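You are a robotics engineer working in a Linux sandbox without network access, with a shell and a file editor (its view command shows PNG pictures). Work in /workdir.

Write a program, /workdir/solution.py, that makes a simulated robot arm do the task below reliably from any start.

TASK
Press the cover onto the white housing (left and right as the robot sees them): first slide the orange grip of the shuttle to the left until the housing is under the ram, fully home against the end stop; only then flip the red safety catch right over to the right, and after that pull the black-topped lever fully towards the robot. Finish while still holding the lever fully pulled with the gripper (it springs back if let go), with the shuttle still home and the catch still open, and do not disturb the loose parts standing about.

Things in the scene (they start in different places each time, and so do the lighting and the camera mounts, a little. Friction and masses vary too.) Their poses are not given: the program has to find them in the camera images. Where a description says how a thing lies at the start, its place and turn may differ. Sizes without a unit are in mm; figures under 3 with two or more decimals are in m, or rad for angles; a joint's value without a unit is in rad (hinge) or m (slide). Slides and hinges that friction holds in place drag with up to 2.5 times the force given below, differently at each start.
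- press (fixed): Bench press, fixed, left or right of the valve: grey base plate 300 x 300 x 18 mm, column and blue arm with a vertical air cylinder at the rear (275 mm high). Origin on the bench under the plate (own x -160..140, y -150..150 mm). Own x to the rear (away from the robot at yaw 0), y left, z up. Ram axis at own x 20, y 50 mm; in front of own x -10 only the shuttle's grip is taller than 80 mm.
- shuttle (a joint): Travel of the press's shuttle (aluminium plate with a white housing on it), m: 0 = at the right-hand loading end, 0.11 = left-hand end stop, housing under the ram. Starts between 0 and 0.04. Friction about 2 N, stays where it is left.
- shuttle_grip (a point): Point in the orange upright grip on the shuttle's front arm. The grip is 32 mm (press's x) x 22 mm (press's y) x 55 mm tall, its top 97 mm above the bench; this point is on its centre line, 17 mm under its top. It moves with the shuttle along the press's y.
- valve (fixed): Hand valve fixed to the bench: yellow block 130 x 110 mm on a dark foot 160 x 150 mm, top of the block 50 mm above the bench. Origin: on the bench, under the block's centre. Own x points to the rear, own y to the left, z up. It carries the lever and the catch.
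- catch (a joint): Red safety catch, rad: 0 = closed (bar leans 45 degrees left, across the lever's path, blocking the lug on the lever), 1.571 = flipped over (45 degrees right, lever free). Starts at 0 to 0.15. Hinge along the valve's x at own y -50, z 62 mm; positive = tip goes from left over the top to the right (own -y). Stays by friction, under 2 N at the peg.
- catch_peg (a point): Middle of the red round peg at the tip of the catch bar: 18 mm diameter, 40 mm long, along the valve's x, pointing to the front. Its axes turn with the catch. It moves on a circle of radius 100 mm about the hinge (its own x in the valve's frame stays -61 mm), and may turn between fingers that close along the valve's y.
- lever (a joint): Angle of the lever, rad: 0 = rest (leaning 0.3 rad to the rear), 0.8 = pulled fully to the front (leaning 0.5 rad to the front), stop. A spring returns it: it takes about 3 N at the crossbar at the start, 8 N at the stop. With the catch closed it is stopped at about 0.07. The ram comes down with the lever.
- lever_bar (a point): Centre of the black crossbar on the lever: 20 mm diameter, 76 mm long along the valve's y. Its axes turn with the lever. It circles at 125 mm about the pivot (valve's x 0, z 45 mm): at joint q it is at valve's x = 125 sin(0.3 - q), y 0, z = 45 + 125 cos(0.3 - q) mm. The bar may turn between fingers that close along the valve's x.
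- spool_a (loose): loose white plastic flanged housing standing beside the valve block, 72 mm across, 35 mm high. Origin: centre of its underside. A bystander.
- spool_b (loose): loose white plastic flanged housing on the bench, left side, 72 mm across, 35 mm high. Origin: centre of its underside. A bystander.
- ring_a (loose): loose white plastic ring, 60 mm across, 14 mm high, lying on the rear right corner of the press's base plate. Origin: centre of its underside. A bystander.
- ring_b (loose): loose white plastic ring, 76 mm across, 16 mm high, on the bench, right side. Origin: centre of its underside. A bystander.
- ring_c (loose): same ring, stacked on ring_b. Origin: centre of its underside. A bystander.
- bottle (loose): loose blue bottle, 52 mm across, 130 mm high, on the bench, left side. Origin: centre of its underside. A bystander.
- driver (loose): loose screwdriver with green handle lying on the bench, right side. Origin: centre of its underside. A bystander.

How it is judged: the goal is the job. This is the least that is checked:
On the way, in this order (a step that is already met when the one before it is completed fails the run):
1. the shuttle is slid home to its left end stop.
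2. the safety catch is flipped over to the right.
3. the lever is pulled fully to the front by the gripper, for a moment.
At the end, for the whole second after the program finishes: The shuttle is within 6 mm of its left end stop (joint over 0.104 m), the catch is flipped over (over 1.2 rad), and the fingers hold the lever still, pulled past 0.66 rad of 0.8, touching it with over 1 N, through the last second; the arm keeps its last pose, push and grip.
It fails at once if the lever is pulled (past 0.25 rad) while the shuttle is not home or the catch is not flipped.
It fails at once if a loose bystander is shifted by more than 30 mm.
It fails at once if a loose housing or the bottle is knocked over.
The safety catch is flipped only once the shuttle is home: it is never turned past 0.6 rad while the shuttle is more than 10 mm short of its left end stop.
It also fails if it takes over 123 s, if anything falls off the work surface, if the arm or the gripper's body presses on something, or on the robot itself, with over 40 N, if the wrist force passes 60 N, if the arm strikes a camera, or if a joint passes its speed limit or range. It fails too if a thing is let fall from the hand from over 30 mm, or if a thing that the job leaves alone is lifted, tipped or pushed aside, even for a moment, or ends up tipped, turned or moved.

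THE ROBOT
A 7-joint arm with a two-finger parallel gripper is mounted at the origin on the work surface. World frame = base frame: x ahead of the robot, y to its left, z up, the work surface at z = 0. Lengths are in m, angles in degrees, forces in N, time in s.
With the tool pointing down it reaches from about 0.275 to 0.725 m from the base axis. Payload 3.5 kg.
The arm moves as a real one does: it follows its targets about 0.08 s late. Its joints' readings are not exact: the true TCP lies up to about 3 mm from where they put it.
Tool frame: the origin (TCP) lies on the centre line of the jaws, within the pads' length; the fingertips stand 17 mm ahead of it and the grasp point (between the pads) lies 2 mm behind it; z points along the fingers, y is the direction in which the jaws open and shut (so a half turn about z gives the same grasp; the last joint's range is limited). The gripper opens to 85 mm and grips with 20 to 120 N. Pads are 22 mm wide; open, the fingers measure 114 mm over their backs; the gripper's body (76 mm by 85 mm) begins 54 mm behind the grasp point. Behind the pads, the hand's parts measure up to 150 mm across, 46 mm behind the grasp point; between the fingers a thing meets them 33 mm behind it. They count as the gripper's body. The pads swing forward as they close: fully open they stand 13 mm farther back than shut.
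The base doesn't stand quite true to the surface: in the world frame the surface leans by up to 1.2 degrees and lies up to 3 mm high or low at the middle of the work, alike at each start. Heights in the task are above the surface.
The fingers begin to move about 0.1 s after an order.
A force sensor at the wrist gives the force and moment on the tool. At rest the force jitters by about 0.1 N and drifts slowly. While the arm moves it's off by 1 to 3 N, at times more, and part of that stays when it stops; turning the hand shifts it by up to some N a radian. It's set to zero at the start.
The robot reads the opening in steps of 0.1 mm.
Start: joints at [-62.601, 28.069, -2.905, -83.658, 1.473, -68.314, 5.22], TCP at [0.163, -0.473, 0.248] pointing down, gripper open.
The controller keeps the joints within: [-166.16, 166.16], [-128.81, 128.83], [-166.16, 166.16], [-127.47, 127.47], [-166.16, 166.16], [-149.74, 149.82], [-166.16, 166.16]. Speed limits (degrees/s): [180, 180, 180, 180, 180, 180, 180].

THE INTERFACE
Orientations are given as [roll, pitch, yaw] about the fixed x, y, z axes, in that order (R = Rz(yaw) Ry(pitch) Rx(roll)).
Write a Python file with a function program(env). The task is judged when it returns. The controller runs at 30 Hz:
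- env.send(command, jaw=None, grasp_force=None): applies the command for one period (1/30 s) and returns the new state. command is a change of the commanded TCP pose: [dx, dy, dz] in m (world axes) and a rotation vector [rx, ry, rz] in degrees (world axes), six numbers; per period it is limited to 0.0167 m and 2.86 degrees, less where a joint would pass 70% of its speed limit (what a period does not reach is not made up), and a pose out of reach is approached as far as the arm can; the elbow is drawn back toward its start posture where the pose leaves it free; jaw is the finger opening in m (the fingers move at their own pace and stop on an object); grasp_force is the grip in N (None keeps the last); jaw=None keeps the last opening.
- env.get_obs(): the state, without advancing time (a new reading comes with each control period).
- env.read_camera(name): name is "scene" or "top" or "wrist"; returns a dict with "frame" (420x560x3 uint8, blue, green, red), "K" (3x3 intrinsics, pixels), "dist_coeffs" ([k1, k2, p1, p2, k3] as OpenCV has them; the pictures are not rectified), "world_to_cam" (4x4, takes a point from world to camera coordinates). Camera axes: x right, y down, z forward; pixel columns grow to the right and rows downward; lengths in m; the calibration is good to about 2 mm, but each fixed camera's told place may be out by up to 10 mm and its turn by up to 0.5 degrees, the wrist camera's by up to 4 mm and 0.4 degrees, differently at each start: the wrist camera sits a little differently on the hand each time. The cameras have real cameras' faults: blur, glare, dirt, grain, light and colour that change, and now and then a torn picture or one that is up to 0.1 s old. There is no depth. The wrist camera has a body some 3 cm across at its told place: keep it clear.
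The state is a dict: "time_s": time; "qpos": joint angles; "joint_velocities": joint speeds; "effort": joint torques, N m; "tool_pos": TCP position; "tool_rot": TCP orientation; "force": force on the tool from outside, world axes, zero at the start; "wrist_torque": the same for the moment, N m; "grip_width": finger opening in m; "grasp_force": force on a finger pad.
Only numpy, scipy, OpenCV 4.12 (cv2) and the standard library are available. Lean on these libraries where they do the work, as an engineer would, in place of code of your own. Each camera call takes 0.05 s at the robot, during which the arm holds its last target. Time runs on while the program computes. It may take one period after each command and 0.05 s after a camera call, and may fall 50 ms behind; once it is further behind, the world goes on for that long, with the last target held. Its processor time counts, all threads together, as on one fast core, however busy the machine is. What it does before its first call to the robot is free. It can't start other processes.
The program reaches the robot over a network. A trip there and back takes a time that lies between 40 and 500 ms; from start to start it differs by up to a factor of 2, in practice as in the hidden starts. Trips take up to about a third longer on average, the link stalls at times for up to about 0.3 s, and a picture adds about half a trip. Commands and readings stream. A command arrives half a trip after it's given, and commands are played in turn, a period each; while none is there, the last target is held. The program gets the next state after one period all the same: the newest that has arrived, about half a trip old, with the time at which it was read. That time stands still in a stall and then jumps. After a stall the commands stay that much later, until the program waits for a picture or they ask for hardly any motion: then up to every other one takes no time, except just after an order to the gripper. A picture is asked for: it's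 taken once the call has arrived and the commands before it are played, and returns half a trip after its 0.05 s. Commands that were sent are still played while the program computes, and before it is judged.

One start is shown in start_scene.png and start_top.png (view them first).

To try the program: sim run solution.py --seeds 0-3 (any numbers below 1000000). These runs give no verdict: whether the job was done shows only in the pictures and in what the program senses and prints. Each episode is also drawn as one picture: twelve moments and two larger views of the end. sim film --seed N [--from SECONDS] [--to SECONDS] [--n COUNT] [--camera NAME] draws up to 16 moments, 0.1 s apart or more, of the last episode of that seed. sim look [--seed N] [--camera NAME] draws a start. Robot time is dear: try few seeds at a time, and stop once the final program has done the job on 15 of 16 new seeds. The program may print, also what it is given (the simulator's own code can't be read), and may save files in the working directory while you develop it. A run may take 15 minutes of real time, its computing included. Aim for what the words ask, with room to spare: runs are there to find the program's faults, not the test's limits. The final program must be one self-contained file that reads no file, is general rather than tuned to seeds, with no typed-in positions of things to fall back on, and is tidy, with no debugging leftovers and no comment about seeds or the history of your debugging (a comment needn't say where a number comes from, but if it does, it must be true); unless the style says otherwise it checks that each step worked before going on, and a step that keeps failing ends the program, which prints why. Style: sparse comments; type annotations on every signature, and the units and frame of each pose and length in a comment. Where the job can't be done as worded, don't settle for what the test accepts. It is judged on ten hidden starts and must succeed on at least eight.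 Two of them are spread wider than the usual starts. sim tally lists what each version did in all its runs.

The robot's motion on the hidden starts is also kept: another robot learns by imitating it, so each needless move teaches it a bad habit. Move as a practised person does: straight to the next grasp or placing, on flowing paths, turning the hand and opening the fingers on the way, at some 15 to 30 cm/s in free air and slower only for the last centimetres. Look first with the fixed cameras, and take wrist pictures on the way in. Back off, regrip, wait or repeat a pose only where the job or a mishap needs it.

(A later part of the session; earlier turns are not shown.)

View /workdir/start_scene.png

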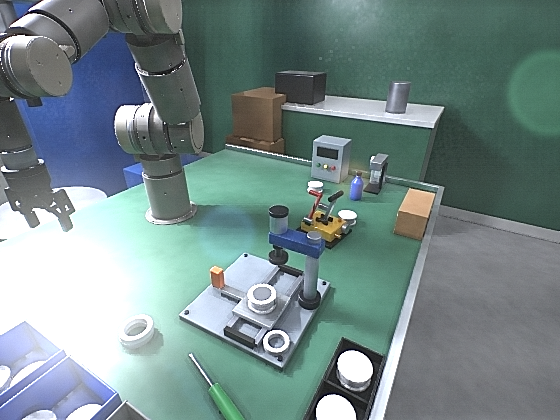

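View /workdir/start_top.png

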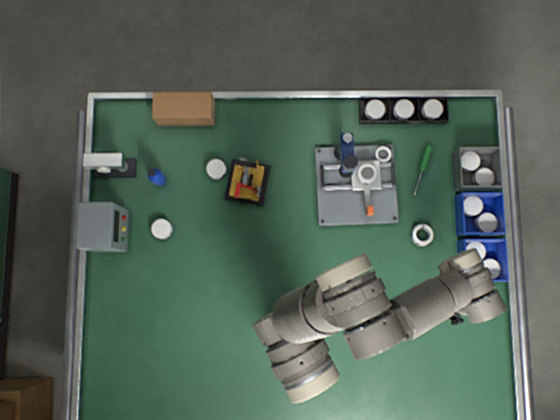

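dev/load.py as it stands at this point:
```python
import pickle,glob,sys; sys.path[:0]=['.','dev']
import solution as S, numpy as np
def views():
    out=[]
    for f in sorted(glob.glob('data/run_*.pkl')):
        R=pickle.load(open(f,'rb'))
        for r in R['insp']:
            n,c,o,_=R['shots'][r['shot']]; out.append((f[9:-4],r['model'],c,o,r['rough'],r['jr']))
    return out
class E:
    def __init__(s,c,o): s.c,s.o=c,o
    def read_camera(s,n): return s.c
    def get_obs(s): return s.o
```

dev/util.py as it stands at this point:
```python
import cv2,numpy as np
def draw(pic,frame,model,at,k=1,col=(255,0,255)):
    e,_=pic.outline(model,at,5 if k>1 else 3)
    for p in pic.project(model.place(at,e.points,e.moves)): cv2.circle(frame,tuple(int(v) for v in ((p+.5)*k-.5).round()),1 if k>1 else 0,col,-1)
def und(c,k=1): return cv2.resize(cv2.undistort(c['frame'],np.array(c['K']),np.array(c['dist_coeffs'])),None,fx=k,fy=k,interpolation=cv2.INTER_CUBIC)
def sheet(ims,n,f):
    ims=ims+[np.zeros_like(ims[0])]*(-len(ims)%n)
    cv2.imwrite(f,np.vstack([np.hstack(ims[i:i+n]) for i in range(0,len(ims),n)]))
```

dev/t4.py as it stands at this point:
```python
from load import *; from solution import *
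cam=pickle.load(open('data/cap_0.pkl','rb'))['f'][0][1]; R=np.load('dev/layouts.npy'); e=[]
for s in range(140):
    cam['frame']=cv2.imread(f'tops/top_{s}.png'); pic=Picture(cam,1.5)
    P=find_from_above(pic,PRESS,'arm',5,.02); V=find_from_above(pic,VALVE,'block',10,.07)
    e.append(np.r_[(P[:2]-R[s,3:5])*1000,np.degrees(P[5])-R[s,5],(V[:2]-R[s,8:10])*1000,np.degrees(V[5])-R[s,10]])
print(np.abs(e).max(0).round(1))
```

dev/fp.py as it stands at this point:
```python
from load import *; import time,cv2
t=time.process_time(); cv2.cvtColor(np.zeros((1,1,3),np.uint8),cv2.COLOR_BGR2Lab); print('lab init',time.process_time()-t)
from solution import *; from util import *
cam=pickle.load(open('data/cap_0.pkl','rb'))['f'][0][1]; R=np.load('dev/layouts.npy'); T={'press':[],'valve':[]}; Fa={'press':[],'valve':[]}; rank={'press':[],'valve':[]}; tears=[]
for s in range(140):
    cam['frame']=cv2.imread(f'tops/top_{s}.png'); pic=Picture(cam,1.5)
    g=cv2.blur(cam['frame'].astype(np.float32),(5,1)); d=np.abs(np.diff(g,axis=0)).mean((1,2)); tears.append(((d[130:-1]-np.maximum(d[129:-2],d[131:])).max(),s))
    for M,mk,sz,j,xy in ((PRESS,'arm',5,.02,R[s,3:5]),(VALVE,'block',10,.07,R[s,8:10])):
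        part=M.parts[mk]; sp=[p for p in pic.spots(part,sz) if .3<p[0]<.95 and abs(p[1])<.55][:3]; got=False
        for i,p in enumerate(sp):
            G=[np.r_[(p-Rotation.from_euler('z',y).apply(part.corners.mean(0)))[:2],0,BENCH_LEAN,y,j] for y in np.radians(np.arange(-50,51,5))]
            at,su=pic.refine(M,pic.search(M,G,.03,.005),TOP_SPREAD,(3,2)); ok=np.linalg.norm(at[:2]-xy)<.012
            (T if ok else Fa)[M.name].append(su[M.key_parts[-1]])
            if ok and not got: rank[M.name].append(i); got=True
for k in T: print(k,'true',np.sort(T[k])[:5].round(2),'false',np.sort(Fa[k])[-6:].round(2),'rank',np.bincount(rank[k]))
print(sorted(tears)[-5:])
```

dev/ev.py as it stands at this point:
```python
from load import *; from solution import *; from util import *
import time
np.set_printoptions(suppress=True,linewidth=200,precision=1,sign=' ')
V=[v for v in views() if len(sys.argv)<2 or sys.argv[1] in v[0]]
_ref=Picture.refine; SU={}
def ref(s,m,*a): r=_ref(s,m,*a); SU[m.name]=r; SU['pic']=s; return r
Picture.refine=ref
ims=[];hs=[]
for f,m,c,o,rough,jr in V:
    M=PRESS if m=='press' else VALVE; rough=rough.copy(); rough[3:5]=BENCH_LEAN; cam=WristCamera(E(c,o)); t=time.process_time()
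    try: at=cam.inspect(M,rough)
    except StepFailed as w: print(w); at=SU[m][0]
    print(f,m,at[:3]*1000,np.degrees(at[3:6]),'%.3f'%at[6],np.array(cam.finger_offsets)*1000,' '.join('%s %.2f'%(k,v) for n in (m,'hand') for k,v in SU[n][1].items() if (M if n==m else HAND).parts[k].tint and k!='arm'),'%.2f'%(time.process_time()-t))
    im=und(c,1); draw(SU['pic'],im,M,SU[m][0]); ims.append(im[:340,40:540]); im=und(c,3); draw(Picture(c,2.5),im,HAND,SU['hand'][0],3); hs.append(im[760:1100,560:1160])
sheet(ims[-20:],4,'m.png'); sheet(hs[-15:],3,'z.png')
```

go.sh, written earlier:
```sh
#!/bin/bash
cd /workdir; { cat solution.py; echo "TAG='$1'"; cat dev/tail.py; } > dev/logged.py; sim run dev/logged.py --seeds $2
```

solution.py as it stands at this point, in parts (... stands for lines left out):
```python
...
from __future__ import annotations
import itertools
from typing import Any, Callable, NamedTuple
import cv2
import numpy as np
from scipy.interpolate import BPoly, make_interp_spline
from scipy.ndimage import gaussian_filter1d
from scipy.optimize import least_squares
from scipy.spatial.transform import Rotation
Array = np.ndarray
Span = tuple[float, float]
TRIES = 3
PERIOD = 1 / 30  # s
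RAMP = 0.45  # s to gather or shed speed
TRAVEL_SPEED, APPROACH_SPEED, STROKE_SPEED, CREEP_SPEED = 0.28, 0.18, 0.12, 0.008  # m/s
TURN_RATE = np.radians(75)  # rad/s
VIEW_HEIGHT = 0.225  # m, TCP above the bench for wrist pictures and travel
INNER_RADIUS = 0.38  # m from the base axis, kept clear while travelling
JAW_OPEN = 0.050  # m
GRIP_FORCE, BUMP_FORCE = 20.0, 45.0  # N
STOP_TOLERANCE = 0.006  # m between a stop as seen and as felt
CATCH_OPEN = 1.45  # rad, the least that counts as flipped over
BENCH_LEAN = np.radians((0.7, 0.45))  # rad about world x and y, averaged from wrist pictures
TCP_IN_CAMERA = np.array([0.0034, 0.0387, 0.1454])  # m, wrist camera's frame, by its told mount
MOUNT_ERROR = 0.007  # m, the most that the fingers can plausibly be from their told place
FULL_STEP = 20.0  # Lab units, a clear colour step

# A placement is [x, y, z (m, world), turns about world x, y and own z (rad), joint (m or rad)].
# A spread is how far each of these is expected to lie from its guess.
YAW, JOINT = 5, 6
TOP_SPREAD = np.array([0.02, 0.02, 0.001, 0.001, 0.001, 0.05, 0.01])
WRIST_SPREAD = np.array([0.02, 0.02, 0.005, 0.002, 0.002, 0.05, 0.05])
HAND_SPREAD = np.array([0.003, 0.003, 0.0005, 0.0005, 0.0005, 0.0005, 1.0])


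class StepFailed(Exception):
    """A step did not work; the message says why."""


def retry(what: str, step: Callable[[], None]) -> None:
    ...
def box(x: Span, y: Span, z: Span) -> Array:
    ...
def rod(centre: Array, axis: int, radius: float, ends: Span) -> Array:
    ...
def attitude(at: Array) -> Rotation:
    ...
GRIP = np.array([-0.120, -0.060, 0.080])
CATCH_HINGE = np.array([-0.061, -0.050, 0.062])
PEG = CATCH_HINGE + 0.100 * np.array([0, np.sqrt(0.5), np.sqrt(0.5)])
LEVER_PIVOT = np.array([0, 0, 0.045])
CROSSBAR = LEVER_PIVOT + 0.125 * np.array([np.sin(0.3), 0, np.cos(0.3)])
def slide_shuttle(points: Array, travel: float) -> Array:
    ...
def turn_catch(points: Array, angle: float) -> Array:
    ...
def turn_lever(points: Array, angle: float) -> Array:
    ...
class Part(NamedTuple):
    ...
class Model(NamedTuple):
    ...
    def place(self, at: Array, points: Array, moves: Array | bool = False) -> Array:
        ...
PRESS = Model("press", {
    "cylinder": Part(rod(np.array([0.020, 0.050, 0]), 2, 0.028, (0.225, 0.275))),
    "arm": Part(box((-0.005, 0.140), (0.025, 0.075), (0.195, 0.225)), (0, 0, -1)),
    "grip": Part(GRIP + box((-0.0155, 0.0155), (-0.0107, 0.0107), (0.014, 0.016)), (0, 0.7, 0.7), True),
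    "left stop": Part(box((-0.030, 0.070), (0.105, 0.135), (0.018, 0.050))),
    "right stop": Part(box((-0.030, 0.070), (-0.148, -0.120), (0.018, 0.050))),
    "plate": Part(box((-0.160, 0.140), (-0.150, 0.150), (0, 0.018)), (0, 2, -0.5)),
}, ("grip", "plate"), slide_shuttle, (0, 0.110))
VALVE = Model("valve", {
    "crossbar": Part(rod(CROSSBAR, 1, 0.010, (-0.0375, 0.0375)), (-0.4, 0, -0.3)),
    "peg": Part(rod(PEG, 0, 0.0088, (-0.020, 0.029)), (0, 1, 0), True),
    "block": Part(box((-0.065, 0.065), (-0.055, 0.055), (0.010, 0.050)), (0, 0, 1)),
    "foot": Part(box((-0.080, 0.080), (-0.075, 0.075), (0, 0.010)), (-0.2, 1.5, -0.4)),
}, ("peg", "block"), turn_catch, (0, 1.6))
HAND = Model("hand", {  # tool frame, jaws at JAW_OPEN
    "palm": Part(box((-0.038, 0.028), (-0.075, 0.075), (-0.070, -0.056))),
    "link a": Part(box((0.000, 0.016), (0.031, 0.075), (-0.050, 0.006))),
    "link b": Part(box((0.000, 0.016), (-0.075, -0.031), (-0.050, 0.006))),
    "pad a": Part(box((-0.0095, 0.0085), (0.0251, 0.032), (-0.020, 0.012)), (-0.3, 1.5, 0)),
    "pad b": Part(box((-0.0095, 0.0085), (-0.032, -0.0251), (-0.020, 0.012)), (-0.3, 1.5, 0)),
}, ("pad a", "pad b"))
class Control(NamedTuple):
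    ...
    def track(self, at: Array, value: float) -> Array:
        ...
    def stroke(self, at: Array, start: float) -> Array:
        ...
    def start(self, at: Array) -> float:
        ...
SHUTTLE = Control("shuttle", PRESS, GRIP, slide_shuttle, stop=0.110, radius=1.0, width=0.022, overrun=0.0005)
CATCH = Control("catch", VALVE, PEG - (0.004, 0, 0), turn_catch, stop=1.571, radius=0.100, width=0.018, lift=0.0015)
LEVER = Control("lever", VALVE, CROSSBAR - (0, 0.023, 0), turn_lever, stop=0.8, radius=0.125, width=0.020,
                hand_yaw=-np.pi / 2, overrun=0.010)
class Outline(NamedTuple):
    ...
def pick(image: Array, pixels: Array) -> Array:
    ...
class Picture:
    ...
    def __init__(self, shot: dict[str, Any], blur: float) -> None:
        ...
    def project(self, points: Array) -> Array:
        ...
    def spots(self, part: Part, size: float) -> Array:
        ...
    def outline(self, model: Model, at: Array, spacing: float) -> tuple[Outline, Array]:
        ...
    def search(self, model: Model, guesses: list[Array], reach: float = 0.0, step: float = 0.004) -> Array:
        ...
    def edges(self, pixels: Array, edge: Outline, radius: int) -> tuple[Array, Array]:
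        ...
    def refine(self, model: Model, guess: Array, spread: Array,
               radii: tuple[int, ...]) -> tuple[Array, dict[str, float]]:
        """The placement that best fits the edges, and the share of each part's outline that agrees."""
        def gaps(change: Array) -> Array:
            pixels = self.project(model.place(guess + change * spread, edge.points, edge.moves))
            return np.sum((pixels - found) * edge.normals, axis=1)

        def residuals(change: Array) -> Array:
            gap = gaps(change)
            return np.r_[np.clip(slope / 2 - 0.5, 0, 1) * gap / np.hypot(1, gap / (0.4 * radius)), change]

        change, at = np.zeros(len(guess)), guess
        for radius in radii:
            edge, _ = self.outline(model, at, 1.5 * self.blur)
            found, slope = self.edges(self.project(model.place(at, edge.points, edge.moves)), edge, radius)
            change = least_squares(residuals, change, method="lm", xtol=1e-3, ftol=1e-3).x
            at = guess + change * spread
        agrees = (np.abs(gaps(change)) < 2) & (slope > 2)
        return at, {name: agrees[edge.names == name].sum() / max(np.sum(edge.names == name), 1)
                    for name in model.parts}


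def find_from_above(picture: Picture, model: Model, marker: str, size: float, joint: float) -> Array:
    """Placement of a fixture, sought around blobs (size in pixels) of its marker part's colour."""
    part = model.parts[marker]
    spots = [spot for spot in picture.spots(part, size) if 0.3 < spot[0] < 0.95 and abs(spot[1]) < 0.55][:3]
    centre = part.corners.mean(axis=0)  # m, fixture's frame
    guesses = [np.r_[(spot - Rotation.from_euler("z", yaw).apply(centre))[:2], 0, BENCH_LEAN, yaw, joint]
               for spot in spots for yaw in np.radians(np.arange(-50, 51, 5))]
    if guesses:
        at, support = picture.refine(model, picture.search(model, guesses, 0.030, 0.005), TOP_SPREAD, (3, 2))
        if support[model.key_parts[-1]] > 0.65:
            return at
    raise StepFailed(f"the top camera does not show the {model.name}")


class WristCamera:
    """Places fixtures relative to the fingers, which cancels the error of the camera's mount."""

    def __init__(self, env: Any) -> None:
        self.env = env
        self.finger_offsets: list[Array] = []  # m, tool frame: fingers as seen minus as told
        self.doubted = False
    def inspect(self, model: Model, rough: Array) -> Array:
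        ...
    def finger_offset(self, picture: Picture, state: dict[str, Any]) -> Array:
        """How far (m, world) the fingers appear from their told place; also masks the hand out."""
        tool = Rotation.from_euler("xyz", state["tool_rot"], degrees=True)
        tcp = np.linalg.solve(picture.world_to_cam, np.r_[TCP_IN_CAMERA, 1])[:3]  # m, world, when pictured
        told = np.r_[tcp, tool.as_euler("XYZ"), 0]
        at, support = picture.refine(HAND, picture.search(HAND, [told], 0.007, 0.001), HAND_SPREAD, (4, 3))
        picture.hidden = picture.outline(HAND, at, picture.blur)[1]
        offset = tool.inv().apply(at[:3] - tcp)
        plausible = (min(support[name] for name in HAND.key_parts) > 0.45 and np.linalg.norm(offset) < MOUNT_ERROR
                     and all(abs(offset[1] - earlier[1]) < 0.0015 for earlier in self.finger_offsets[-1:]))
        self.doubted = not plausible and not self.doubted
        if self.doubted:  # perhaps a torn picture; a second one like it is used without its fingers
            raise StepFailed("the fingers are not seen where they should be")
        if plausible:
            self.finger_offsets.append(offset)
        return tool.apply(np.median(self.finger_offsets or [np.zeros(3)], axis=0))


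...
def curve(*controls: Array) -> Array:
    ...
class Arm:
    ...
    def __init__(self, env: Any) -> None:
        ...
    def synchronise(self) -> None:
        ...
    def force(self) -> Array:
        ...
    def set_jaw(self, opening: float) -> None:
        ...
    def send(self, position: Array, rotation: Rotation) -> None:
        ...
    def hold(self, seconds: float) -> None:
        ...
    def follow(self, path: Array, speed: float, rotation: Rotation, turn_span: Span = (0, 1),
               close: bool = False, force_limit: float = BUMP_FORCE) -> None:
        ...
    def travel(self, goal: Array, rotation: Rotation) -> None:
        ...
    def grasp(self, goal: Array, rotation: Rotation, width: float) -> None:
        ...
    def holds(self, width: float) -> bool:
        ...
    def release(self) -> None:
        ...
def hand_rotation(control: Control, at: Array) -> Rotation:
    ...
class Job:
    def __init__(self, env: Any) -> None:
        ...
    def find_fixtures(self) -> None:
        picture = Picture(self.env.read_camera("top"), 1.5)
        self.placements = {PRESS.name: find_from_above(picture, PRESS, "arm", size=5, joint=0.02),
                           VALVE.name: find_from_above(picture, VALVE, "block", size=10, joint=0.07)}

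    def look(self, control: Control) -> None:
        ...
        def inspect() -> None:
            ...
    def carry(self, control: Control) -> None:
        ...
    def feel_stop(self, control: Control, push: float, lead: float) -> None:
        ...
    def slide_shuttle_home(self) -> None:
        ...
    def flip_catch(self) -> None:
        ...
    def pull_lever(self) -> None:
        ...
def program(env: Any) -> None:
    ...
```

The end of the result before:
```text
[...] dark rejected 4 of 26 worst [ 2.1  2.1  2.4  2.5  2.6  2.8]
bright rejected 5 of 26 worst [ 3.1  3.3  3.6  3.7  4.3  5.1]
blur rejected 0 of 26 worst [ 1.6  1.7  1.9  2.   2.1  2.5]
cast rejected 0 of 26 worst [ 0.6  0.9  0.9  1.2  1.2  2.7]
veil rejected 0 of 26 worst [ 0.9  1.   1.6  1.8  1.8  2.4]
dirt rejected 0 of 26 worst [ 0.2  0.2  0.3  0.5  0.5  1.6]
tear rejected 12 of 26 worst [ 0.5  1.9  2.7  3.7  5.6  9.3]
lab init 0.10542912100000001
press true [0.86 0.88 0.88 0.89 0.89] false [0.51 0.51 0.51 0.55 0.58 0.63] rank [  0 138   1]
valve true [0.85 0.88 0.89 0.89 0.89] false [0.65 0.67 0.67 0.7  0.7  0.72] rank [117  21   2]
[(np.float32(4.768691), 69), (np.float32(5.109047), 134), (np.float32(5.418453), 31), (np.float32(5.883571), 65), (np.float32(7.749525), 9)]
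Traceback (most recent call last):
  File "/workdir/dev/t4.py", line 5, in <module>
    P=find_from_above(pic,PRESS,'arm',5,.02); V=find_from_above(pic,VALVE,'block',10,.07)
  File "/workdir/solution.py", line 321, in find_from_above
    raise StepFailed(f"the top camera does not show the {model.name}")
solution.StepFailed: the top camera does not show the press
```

```bash
cd /workdir; cat > dev/t4.py <<'E'
from load import *; from solution import *; from util import *
np.set_printoptions(suppress=True,linewidth=200,precision=3)
cam=pickle.load(open('data/cap_0.pkl','rb'))['f'][0][1]; R=np.load('dev/layouts.npy'); e=[]; ims=[]
N=len(glob.glob('tops/*.png'))
for s in range(N):
    cam['frame']=cv2.imread(f'tops/top_{s}.png'); pic=Picture(cam,1.5)
    try: P=find_from_above(pic,PRESS,'arm',5,.02); V=find_from_above(pic,VALVE,'block',10,.07)
    except StepFailed as w:
        print(s,w,R[s,:6],pic.spots(PRESS.parts['arm'],5)[:10]); ims.append(und(cam,2)); continue
    if s<140: e.append(np.r_[(P[:2]-R[s,3:5])*1000,np.degrees(P[5])-R[s,5],(V[:2]-R[s,8:10])*1000,np.degrees(V[5])-R[s,10]])
print(np.abs(e).max(0).round(1))
if ims: sheet(ims,1,'m.png')
E
python3 dev/t4.py
```

View /workdir/m.png

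```text
36 the top camera does not show the press [36.     0.596  0.946  0.589  0.259 -6.367] [[ 0.617  0.441  0.21 ]
 [ 0.322 -0.65   0.21 ]
 [ 0.47  -0.66   0.21 ]
 [ 0.403 -0.549  0.21 ]
 [ 0.485 -0.54   0.21 ]
 [ 0.679  0.293  0.21 ]
 [ 0.897  0.534  0.21 ]
 [ 0.885  0.261  0.21 ]
 [ 0.561 -0.041  0.21 ]
 [ 0.939  0.389  0.21 ]]
[1.1 1.6 0.6 1.8 1.3 1.3]
```

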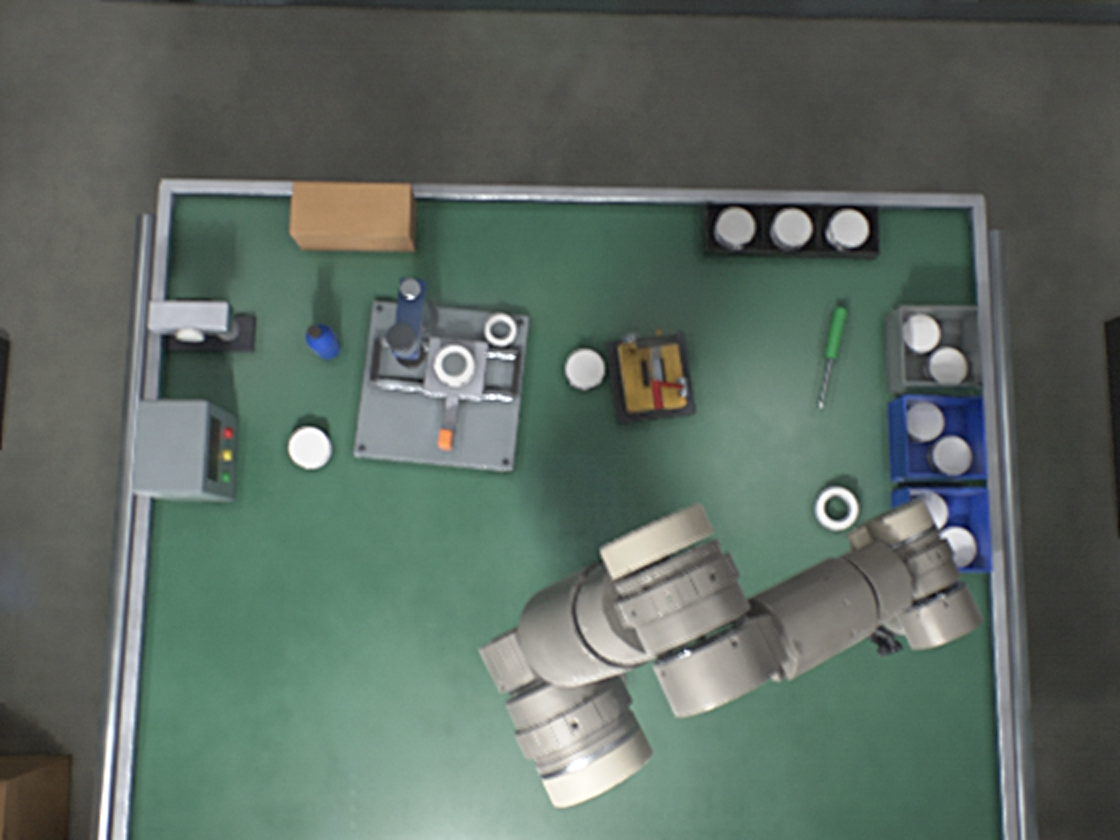

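```bash
cd /workdir; python3 - <<'E'
s=open('solution.py').read()
a=s.index("def find_from_above"); b=s.index("class WristCamera")
s=s[:a]+'''def find_from_above(picture: Picture, model: Model, markers: dict[str, float], joint: float) -> Array:
    """Placement of a fixture, sought around blobs of its marker parts' colours and sizes (pixels)."""
    best_support, best = 0.0, None
    for marker, size in markers.items():
        centre = model.parts[marker].corners.mean(axis=0)  # m, fixture's frame
        spots = picture.spots(model.parts[marker], size)
        for spot in spots[(spots[:, 0] > 0.25) & (np.linalg.norm(spots[:, :2], axis=1) < 0.95)][:8]:
            if abs(spot[1]) > BENCH_HALF_WIDTH:
                continue
            guesses = [np.r_[(spot - Rotation.from_euler("z", yaw).apply(centre))[:2], 0, BENCH_LEAN, yaw, joint]
                       for yaw in np.radians(np.arange(-50, 51, 5))]
            at, support = picture.refine(model, picture.search(model, guesses, 0.030, 0.005), TOP_SPREAD, (3, 2))
            if support["all"] > 0.8:
                return at
            if support["all"] > best_support:
                best_support, best = support["all"], at
    if best_support < 0.68:
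        raise StepFailed(f"the top camera does not show the {model.name}")
    return best


'''+s[b:]
s=s.replace('''        for spot in spots[(spots[:, 0] > 0.25) & (np.linalg.norm(spots[:, :2], axis=1) < 0.95)][:8]:
            if abs(spot[1]) > BENCH_HALF_WIDTH:
                continue
''','''        for spot in spots[np.all((spots[:, :2] > WORK_AREA[0]) & (spots[:, :2] < WORK_AREA[1]), axis=1)][:5]:
''')
s=s.replace("JAW_OPEN = 0.050","WORK_AREA = ((0.25, -0.52), (0.95, 0.52))  # m, world x and y: corners of the area searched\nJAW_OPEN = 0.050")
s=s.replace('''        return at, {name: agrees[edge.names == name].sum() / max(np.sum(edge.names == name), 1)
                    for name in model.parts}''','''        support = {name: agrees[edge.names == name].sum() / max(np.sum(edge.names == name), 1) for name in model.parts}
        return at, support | {"all": agrees.mean()}''')
s=s.replace('and the share of each part\'s outline that agrees','and the share of outline that agrees, by part and in all')
s=s.replace('PRESS, "arm", size=5, joint=0.02)','PRESS, {"arm": 5, "grip": 2.5}, joint=0.02)').replace('VALVE, "block", size=10, joint=0.07)','VALVE, {"block": 10, "peg": 2.5}, joint=0.07)')
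open('solution.py','w').write(s)
E
cat > dev/fp.py <<'E'
from load import *; from solution import *; from util import *
cam=pickle.load(open('data/cap_0.pkl','rb'))['f'][0][1]; R=np.load('dev/layouts.npy'); T={}; Fa={}; first={}
for s in range(140):
    cam['frame']=cv2.imread(f'tops/top_{s}.png'); pic=Picture(cam,1.5)
    for M,mk,sz,j,xy,yw in ((PRESS,'arm',5,.02,R[s,3:5],R[s,5]),(PRESS,'grip',2.5,.02,R[s,3:5],R[s,5]),(VALVE,'block',10,.07,R[s,8:10],R[s,10]),(VALVE,'peg',2.5,.07,R[s,8:10],R[s,10])):
        part=M.parts[mk]; sp=[p for p in pic.spots(part,sz) if .25<p[0]<.95 and abs(p[1])<.52][:5]; got=9
        for i,p in enumerate(sp):
            G=[np.r_[(p-Rotation.from_euler('z',y).apply(part.corners.mean(0)))[:2],0,BENCH_LEAN,y,j] for y in np.radians(np.arange(-50,51,5))]
            at,su=pic.refine(M,pic.search(M,G,.03,.005),TOP_SPREAD,(3,2)); ok=np.linalg.norm(at[:2]-xy)<.012 and abs(np.degrees(at[5])-yw)<3
            (T if ok else Fa).setdefault(mk,[]).append(su['all'])
            if ok: got=min(got,i)
        first.setdefault(mk,[]).append(got)
for k in T: print(k,'true',np.sort(T[k])[:6].round(2),'false',np.sort(Fa[k])[-6:].round(2),'rank',np.bincount(first[k]))
E
python3 dev/fp.py
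```

```text
arm true [0.78 0.8  0.8  0.82 0.83 0.83] false [0.44 0.44 0.45 0.49 0.49 0.5 ] rank [  0 139   1]
grip true [0.79 0.8  0.8  0.81 0.83 0.83] false [0.46 0.47 0.48 0.48 0.48 0.48] rank [135   5]
block true [0.84 0.85 0.85 0.87 0.88 0.88] false [0.44 0.44 0.45 0.46 0.46 0.49] rank [117  21   2]
peg true [0.84 0.86 0.86 0.87 0.89 0.89] false [0.51 0.53 0.54 0.54 0.54 0.72] rank [96 36  8]
```

```bash
cd /workdir; sed -i 's/support\["all"\] > 0.8:/support["all"] > 0.76:/; s/best_support < 0.68/best_support < 0.6/; s/{"arm": 5, "grip": 2.5}/{"grip": 2.5, "arm": 5}/' solution.py; sed -i "s/PRESS,'arm',5,.02/PRESS,{'grip':2.5,'arm':5},.02/; s/VALVE,'block',10,.07/VALVE,{'block':10,'peg':2.5},.07/" dev/t4.py; python3 dev/t4.py; dev/go.sh d 200-203; python3 dev/sum.py data/run_d_*.pkl
```

```text
[1.  1.6 0.6 1.8 1.3 1.3]
seed 200: ran (22.31 s, 0.68 s of it while the program computed)
  peaks (forces smoothed over 0.04 s; joint_speed as a share of its limit): {'wrist_N': 25.0, 'joint_speed': 0.47}
  printed:
    looking at the lever, try 1: the fingers are not seen where they should be
    done: shuttle home, catch open, lever held at its stop
    run_d_73639.pkl
seed 201: ran (21.98 s, 0.66 s of it while the program computed)
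  peaks (forces smoothed over 0.04 s; joint_speed as a share of its limit): {'wrist_N': 23.5, 'joint_speed': 0.47}
  printed:
    looking at the lever, try 1: the fingers are not seen where they should be
    done: shuttle home, catch open, lever held at its stop
    run_d_94810.pkl
seed 202: ran (24.18 s, 0.66 s of it while the program computed)
  peaks (forces smoothed over 0.04 s; joint_speed as a share of its limit): {'wrist_N': 29.09, 'joint_speed': 0.47}
  printed:
    looking at the shuttle, try 1: the fingers are not seen where they should be
    looking at the catch, try 1: the fingers are not seen where they should be
    done: shuttle home, catch open, lever held at its stop
    run_d_47136.pkl
seed 203: ran (24.95 s, 0.74 s of it while the program computed)
  peaks (forces smoothed over 0.04 s; joint_speed as a share of its limit): {'wrist_N': 33.35, 'joint_speed': 0.46}
  printed:
    looking at the shuttle, try 1: the fingers are not seen where they should be
    looking at the catch, try 1: the fingers are not seen where they should be
    looking at the lever, try 1: the fingers are not seen where they should be
    done: shuttle home, catch open, lever held at its stop
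    run_d_54870.pkl
seed 200 drawn, picture: /workdir/pics/film_17_200.png
seed 201 drawn, picture: /workdir/pics/film_17_201.png
seed 202 drawn, picture: /workdir/pics/film_17_202.png
seed 203 drawn, picture: /workdir/pics/film_17_203.png
4 run
data/run_d_47136.pkl T 21.8 trip 0.55 shots 6 q4 -114.0 -62.0 q7 -37.0 65.0 q3 -9.0 13.0
    FAILED look press
    press [ 621.5  279.9    0.1] [ 0.7  0.4 -8. ] 0.025 n 0 [] rough err [10.  -0.7] 0.4
    FAILED look valve
    valve [ 595.2 -118.4   -5.6] [  0.7   0.3  12. ] 0.015 n 0 [] rough err [ 0.6 -0.5] -0.8
    valve [ 596.3 -117.2   -4.5] [  0.6   0.2  11.9] 1.567 n 1 [[-0.5 -1.2  1.1]] rough err [-1.1 -1.2] 0.1
    shuttle  drag 4.8 maxF(stroke) 10 | detect got -1.1 | final cmd 0.8 got -1.1 res 11 peak 17  k 5.9 | dwell 0.43  w 21.8
    catch    drag 4.7 maxF(stroke) 19 | detect got -17.3 | final cmd 0.0 got -0.2 res 18 peak 19  k 76.9 | dwell 0.17  w 17.3
    lever    drag 10.6 maxF(stroke) 17 | detect got -0.1 | final cmd 10.3 got 0.2 res 25 peak 29  k 2.5 | dwell 0.83  w 19.3
data/run_d_54870.pkl T 22.6 trip 0.50 shots 7 q4 -121.0 -57.0 q7 -44.0 58.0 q3 -16.0 11.0
    FAILED look press
    press [523.1 171.8  -3.9] [ 0.7  0.3  9.4] 0.008 n 0 [] rough err [-5.  23.1] 0.4
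    FAILED look valve
    valve [ 596.1 -196.9   -8.1] [  0.8   0.3  13.8] 0.115 n 0 [] rough err [ 2.3 -0.6] 0.6
    FAILED look valve
    valve [ 594.6 -196.6   -9.7] [  0.8   0.1  13.7] 1.579 n 0 [] rough err [ 1.5 -0.3] 0.1
    shuttle  drag 3.9 maxF(stroke) 21 | detect got 0.4 | final cmd 2.6 got 0.4 res 11 peak 21  k 5.2 | dwell 0.87  w 21.8
    catch    drag 5.0 maxF(stroke) 20 | detect got -15.0 | final cmd -0.0 got -0.5 res 20 peak 20  k 38.5 | dwell 0.17  w 17.3
    lever    drag 12.0 maxF(stroke) 19 | detect got -0.6 | final cmd 10.0 got -0.3 res 29 peak 34  k 2.8 | dwell 0.83  w 19.4
data/run_d_73639.pkl T 19.9 trip 0.50 shots 5 q4 -119.0 -64.0 q7 -37.0 67.0 q3 -10.0 14.0
    press [ 516.8  308.1    1.7] [  0.7   0.3  12.2] 0.031 n 1 [[ 3.5 -0.6  1.3]] rough err [-6.2 -8.3] -0.3
    valve [590.8 -85.8  -3.7] [  0.9   0.4  12.8] 0.040 n 2 [[ 3.4 -0.4  1.4]] rough err [ 1.1 -0.1] -0.9
    FAILED look valve
    valve [592.1 -84.7  -5.3] [  0.8   0.3  12.9] 1.583 n 2 [[ 3.4 -0.4  1.4]] rough err [-1.3 -1.1] -0.0
    shuttle  drag 4.7 maxF(stroke) 15 | detect got -0.9 | final cmd 0.8 got -0.9 res 13 peak 18  k 8.0 | dwell 0.37  w 21.8
    catch    drag 5.3 maxF(stroke) 29 | detect got -13.7 | final cmd -0.0 got 0.7 res 29 peak 29  k -42.0 | dwell 0.17  w 17.3
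    lever    drag 9.9 maxF(stroke) 17 | detect got 0.6 | final cmd 10.3 got 0.7 res 21 peak 25  k 2.2 | dwell 0.83  w 19.3
data/run_d_94810.pkl T 19.6 trip 0.50 shots 5 q4 -116.0 -72.0 q7 -30.0 75.0 q3 -17.0 11.0
    press [595.  159.5  -1.7] [ 0.7  0.3  0. ] 0.021 n 1 [[ 2.2  0.3  0.9]] rough err [ 0.9  9.8] 0.2
    valve [ 504.3 -241.6   -5.8] [  0.8   0.5 -13.6] 0.071 n 2 [[ 2.2  0.3  0.9]] rough err [ 0.5 -0.1] -0.1
    FAILED look valve
    valve [ 506.2 -239.3   -6.9] [  0.8   0.7 -13.5] 1.589 n 2 [[ 2.2  0.3  0.9]] rough err [-1.9 -2.3] -0.1
    shuttle  drag 4.0 maxF(stroke) 11 | detect got -0.0 | final cmd 0.5 got -0.0 res 15 peak 17  k 27.0 | dwell 0.37  w 21.8
    catch    drag 5.0 maxF(stroke) 22 | detect got -14.0 | final cmd 0.0 got 0.5 res 22 peak 22  k -43.8 | dwell 0.17  w 17.3
    lever    drag 11.4 maxF(stroke) 16 | detect got 0.4 | final cmd 10.3 got 0.5 res 19 peak 24  k 2.0 | dwell 0.83  w 19.3
```

```bash
cd /workdir; cat > dev/h.py <<'E'
from load import *; from solution import *; from util import *
np.set_printoptions(suppress=True,linewidth=200,precision=1,sign=' ')
hs=[]
for f,m,c,o,rough,jr in views():
    if len(sys.argv)>1 and sys.argv[1] not in f: continue
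    pic=Picture(c,2.5); tool=Rotation.from_euler('xyz',o['tool_rot'],degrees=True); tcp=np.linalg.solve(pic.world_to_cam,np.r_[TCP_IN_CAMERA,1])[:3]; told=np.r_[tcp,tool.as_euler('XYZ'),0]
    g=pic.search(HAND,[told],.007,.001); at,su=pic.refine(HAND,g,HAND_SPREAD,(4,3))
    print(f,m,tool.inv().apply(g[:3]-tcp)*1000,tool.inv().apply(at[:3]-tcp)*1000,'%.2f %.2f'%(su['pad a'],su['pad b']),(tcp-o['tool_pos'])*1000)
    im=und(c,2); draw(pic,im,HAND,at,2); hs.append(im[500:780,380:780])
sheet(hs[-25:],5,'z.png')
E
python3 dev/h.py d_
```

View /workdir/z.png

```text
d_47136 press [-0.1 -1.  -0. ] [-0.2 -0.5  0.3] 0.29 1.00 [-0.4 -0.1  0.1]
d_47136 press [-0.1 -1.  -0. ] [-0.1 -0.5  0.2] 0.24 1.00 [ 0.1  0.3  0.8]
d_47136 valve [ 0.2 -1.   0. ] [ 0.  -0.5  0.2] 0.24 1.00 [ 0.1  0.1  1.1]
d_47136 valve [ 0.2 -1.   0. ] [-0.  -0.5  0.2] 0.19 1.00 [ 0.1  0.2 -0.2]
d_47136 valve [ 0.2 -1.   0.2] [-0.5 -1.2  1.1] 1.00 1.00 [ 0.8 -0.2  0.7]
d_54870 press [ 1.8  1.3  0.3] [ 2.9  2.   0.5] 0.19 1.00 [-0.7  0.3  0.7]
d_54870 press [ 1.8  1.3  0.3] [ 2.9  2.   0.5] 0.10 1.00 [ 0.3  0.3  1. ]
d_54870 valve [ 1.7  1.5  0.3] [ 2.9  2.1  0.5] 0.14 1.00 [-0.3 -0.   0.3]
d_54870 valve [ 2.9  0.7  0.5] [ 2.9  0.1  0.5] 1.00 0.20 [-0.1  0.   0.1]
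d_54870 valve [ 3.9  0.9 -0.2] [ 3.3 -0.  -0.1] 1.00 0.20 [ 0.4 -0.5  1.1]
d_54870 valve [ 3.9  0.9 -0.2] [ 3.4 -0.1 -0.1] 1.00 0.20 [ 1.  -0.6  1.4]
d_73639 press [ 3.1 -0.4  0.6] [ 3.5 -0.6  1.3] 1.00 0.75 [-0.4 -0.3  0.6]
d_73639 valve [ 3.1 -0.3  0.5] [ 3.4 -0.4  1.4] 1.00 0.76 [-0.2 -0.4  0.2]
d_73639 valve [ 3.1 -0.3 -0. ] [ 3.9 -1.   0.3] 1.00 0.21 [ 0.8 -0.   0.5]
d_73639 valve [ 4.1 -0.1 -0.1] [ 3.8 -1.   0.3] 0.81 0.21 [ 1.2 -0.3  1.3]
d_94810 press [ 2.   0.   0.3] [ 2.2  0.3  0.9] 0.71 1.00 [-0.3 -0.2  0.3]
d_94810 valve [ 1.9 -0.5  0.3] [ 2.2  0.3  0.9] 0.71 1.00 [-0.3 -0.3  0.3]
d_94810 valve [ 2.2  0.5 -0.1] [ 2.8  0.5  0.1] 0.19 1.00 [ 0.4  0.1 -0.2]
d_94810 valve [ 3.2  0.3 -0.1] [ 2.7  0.4  0.2] 0.10 1.00 [ 1.2 -0.7  1.4]
```

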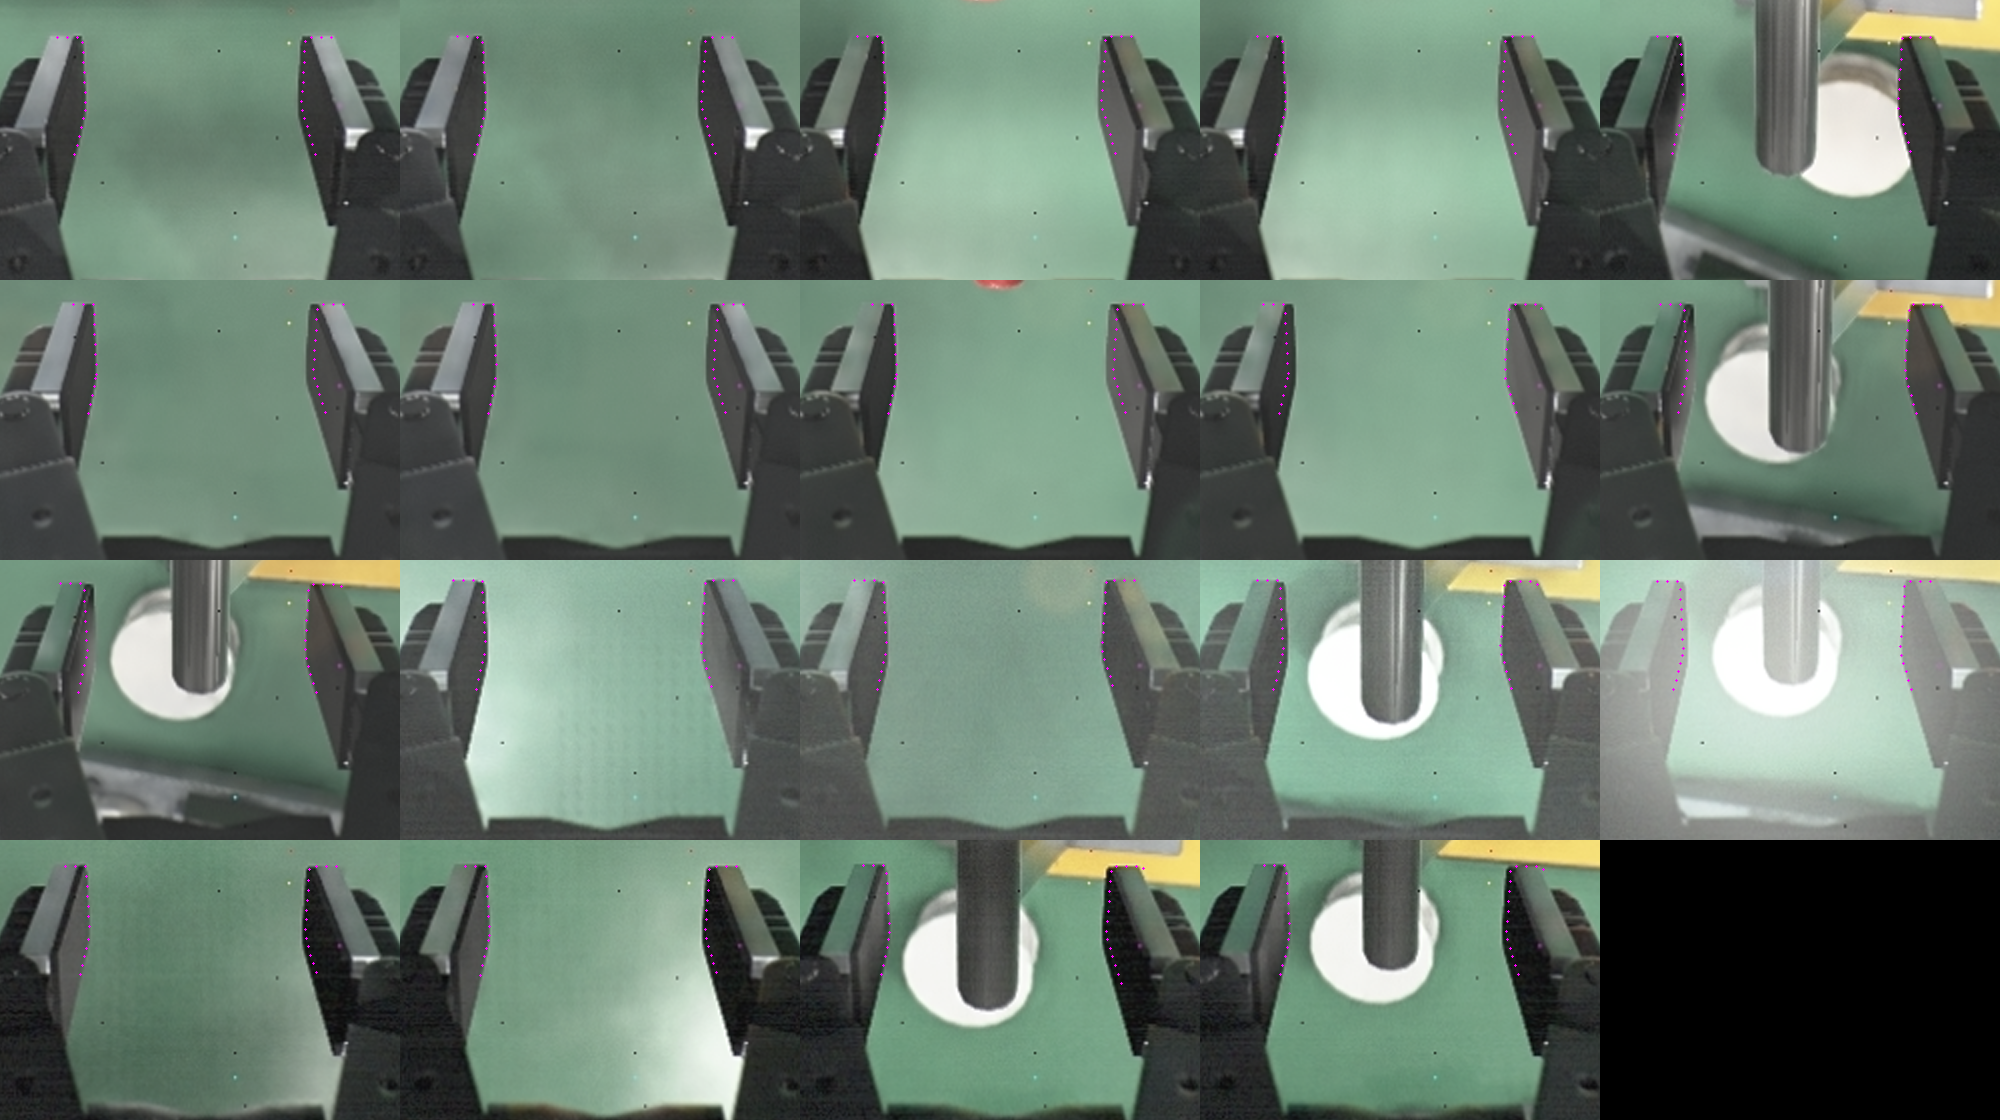

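```bash
cd /workdir; sed -i 's/HAND_SPREAD = np.array(\[0.003, 0.003, 0.0005,/HAND_SPREAD = np.array([0.003, 0.003, 0.003,/; s/HAND_SPREAD, (4, 3))/HAND_SPREAD, (7, 4, 3))/; s/MOUNT_ERROR = 0.007/MOUNT_ERROR = 0.009/' solution.py; sed -i 's/HAND_SPREAD,(4,3)/HAND_SPREAD,(7,4,3)/' dev/h.py; python3 dev/h.py; python3 dev/ev.py | cut -c1-75 | awk 'NR%1==0'
```

```text
a_28499 press [ 0.4 -2.   0.1] [-0.2 -2.   1.4] 1.00 1.00 [ 0.2  0.9  0.4]
a_28499 valve [ 0.8 -2.1  0.1] [-0.1 -1.9  1.3] 1.00 1.00 [ 0.1 -0.4  0.4]
a_28499 valve [-0.2 -2.   0.3] [-0.4 -1.9  1.7] 1.00 0.90 [-0.1  0.3 -1.2]
a_28499 valve [-0.2 -2.   0.3] [-0.2 -2.   1.5] 1.00 0.91 [-0.  -0.7  0.1]
a_28499 valve [-0.2 -2.   0.3] [-0.2 -1.9  1.5] 1.00 0.86 [-0.2 -0.4 -0.2]
b_40442 press [-0.8  2.1 -0.1] [-1.3  2.   1.1] 1.00 0.95 [-0.2 -0.1  0.2]
b_40442 valve [-0.5  2.2 -0.1] [-0.9  2.   0.9] 1.00 0.90 [ 0.  -0.3  0.6]
b_40442 valve [-0.5  2.1 -0.4] [-1.4  2.2  1.9] 1.00 0.81 [ 0.1  0.4 -0.8]
b_87274 press [-1.5  1.7 -0.2] [-2.3  1.3  2.7] 0.95 1.00 [-0.2  0.4  0.4]
b_87274 valve [-1.   1.  -0.2] [-1.8  1.4  2.6] 1.00 1.00 [ 0.3 -0.6  0.3]
b_87274 valve [-1.   1.  -0.2] [-1.6  1.4  2.6] 1.00 1.00 [-0.6  0.  -1.7]
b_97044 press [-0.1  2.  -0. ] [-0.9  2.5  2.4] 0.95 0.90 [-0.1  0.6 -0.2]
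b_97044 valve [-0.  2. -0.] [-0.4  2.5  2.2] 1.00 1.00 [ 0.2 -0.8  0.2]
b_97044 valve [ 1.   1.9 -0.5] [-0.4  2.5  2.3] 0.91 1.00 [ 0.2  0.7 -0.2]
c_26386 press [ 1.9  0.3  0.3] [ 2.3  0.8  1.1] 1.00 0.95 [-0.4 -0.   0.6]
c_26386 valve [ 3.   0.7  0.5] [ 2.7  0.8  1.1] 1.00 0.95 [-0.3 -0.   0.3]
c_26386 valve [ 3.1  0.6 -0.1] [ 2.8  0.8  1.1] 1.00 1.00 [ 0.3  0.3 -0.2]
c_59050 press [-0.2 -1.  -0. ] [-1.  -0.3  1. ] 0.95 0.90 [-0.5  0.2  0.4]
c_59050 valve [ 0.  0.  0.] [-0.7 -0.3  0.6] 1.00 1.00 [-0.2 -0.1  0.2]
c_59050 valve [ 0.  0.  0.] [-0.7 -0.3  0.7] 1.00 1.00 [ 0.6 -0.5  0.8]
c_80905 press [ 2.9  1.2  0.5] [ 3.4  1.4 -0.5] 1.00 1.00 [-0.4  0.9  0.4]
c_80905 valve [ 2.8  1.3  0.5] [ 3.4  1.3 -0.5] 0.95 1.00 [-0.7  0.9 -0. ]
c_80905 valve [ 2.9  1.3 -0.3] [ 3.1  1.5  0.1] 1.00 0.65 [ 0.   0.3 -0.7]
c_98082 press [ 0.4 -2.   0.1] [-0.3 -1.8  1.6] 1.00 1.00 [-0.4  0.1  0.6]
c_98082 valve [ 0.7 -1.9  0.2] [-0.3 -1.8  1.7] 1.00 1.00 [-0.   0.2  0.3]
c_98082 valve [ 0.8 -1.8  0.5] [-0.5 -1.7  1.9] 1.00 0.95 [ 0.1 -1.2  1.9]
d_47136 press [-0.1 -1.  -0. ] [-2.  -1.   3.3] 1.00 1.00 [-0.4 -0.1  0.1]
d_47136 press [-0.1 -1.  -0. ] [-1.9 -1.   3.5] 1.00 1.00 [ 0.1  0.3  0.8]
d_47136 valve [ 0.2 -1.   0. ] [-1.8 -1.   3.4] 1.00 1.00 [ 0.1  0.1  1.1]
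d_47136 valve [ 0.2 -1.   0. ] [-1.8 -1.   3.5] 1.00 1.00 [ 0.1  0.2 -0.2]
d_47136 valve [ 0.2 -1.   0.2] [-1.6 -1.1  3.2] 1.00 1.00 [ 0.8 -0.2  0.7]
d_54870 press [ 1.8  1.3  0.3] [ 0.1  1.2  5.7] 1.00 1.00 [-0.7  0.3  0.7]
d_54870 press [ 1.8  1.3  0.3] [ 0.2  1.3  5.8] 1.00 1.00 [ 0.3  0.3  1. ]
d_54870 valve [ 1.7  1.5  0.3] [ 0.2  1.3  5.7] 1.00 1.00 [-0.3 -0.   0.3]
d_54870 valve [ 2.9  0.7  0.5] [ 0.1  1.3  5.7] 1.00 1.00 [-0.1  0.   0.1]
d_54870 valve [ 3.9  0.9 -0.2] [ 0.5  1.2  5.4] 1.00 1.00 [ 0.4 -0.5  1.1]
d_54870 valve [ 3.9  0.9 -0.2] [ 0.5  1.1  5.4] 1.00 1.00 [ 1.  -0.6  1.4]
d_73639 press [ 3.1 -0.4  0.6] [ 2.3 -0.3  3.5] 1.00 1.00 [-0.4 -0.3  0.6]
d_73639 valve [ 3.1 -0.3  0.5] [ 2.2 -0.3  3.5] 1.00 1.00 [-0.2 -0.4  0.2]
d_73639 valve [ 3.1 -0.3 -0. ] [ 2.3 -0.3  3.5] 1.00 1.00 [ 0.8 -0.   0.5]
d_73639 valve [ 4.1 -0.1 -0.1] [ 2.1 -0.4  3.5] 0.80 1.00 [ 1.2 -0.3  1.3]
d_94810 press [ 2.   0.   0.3] [ 1.   0.   3.3] 1.00 1.00 [-0.3 -0.2  0.3]
d_94810 valve [ 1.9 -0.5  0.3] [ 1.   0.   3.2] 1.00 1.00 [-0.3 -0.3  0.3]
d_94810 valve [ 2.2  0.5 -0.1] [ 1.   0.1  3.4] 1.00 1.00 [ 0.4  0.1 -0.2]
d_94810 valve [ 3.2  0.3 -0.1] [ 1.1 -0.   3.3] 0.85 1.00 [ 1.2 -0.7  1.4]
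Traceback (most recent call last):
  File "/workdir/dev/ev.py", line 13, in <module>
    print(f,m,at[:3]*1000,np.degrees(at[3:6]),'%.3f'%at[6],np.array(cam.finger_offsets)*1000,' '.join('%s %.2f'%(k,v) for n in (m,'hand') for k,v in SU[n][1].items() if (M if n==m else HAND).parts[k].tint and k!='arm'),'%.2f'%(time.process_time()-t))
                                                                                             ~~~~~~~~^^^^^^^^^^^^^^^^^^^^^^^^^^^^^^^^^^^^^^^^^^^^^^^^^^^^^^^^^^^^^^^^^^^^^^^^^^^^^^^^^^^^^^^^^^^^^^^^^^^^^^^^^^^^^^^^^^^^^
  File "/workdir/dev/ev.py", line 13, in <genexpr>
    print(f,m,at[:3]*1000,np.degrees(at[3:6]),'%.3f'%at[6],np.array(cam.finger_offsets)*1000,' '.join('%s %.2f'%(k,v) for n in (m,'hand') for k,v in SU[n][1].items() if (M if n==m else HAND).parts[k].tint and k!='arm'),'%.2f'%(time.process_time()-t))
                                                                                                                                                                         ~~~~~~~~~~~~~~~~~~~~~~~~~~~^^^
KeyError: 'all'
```

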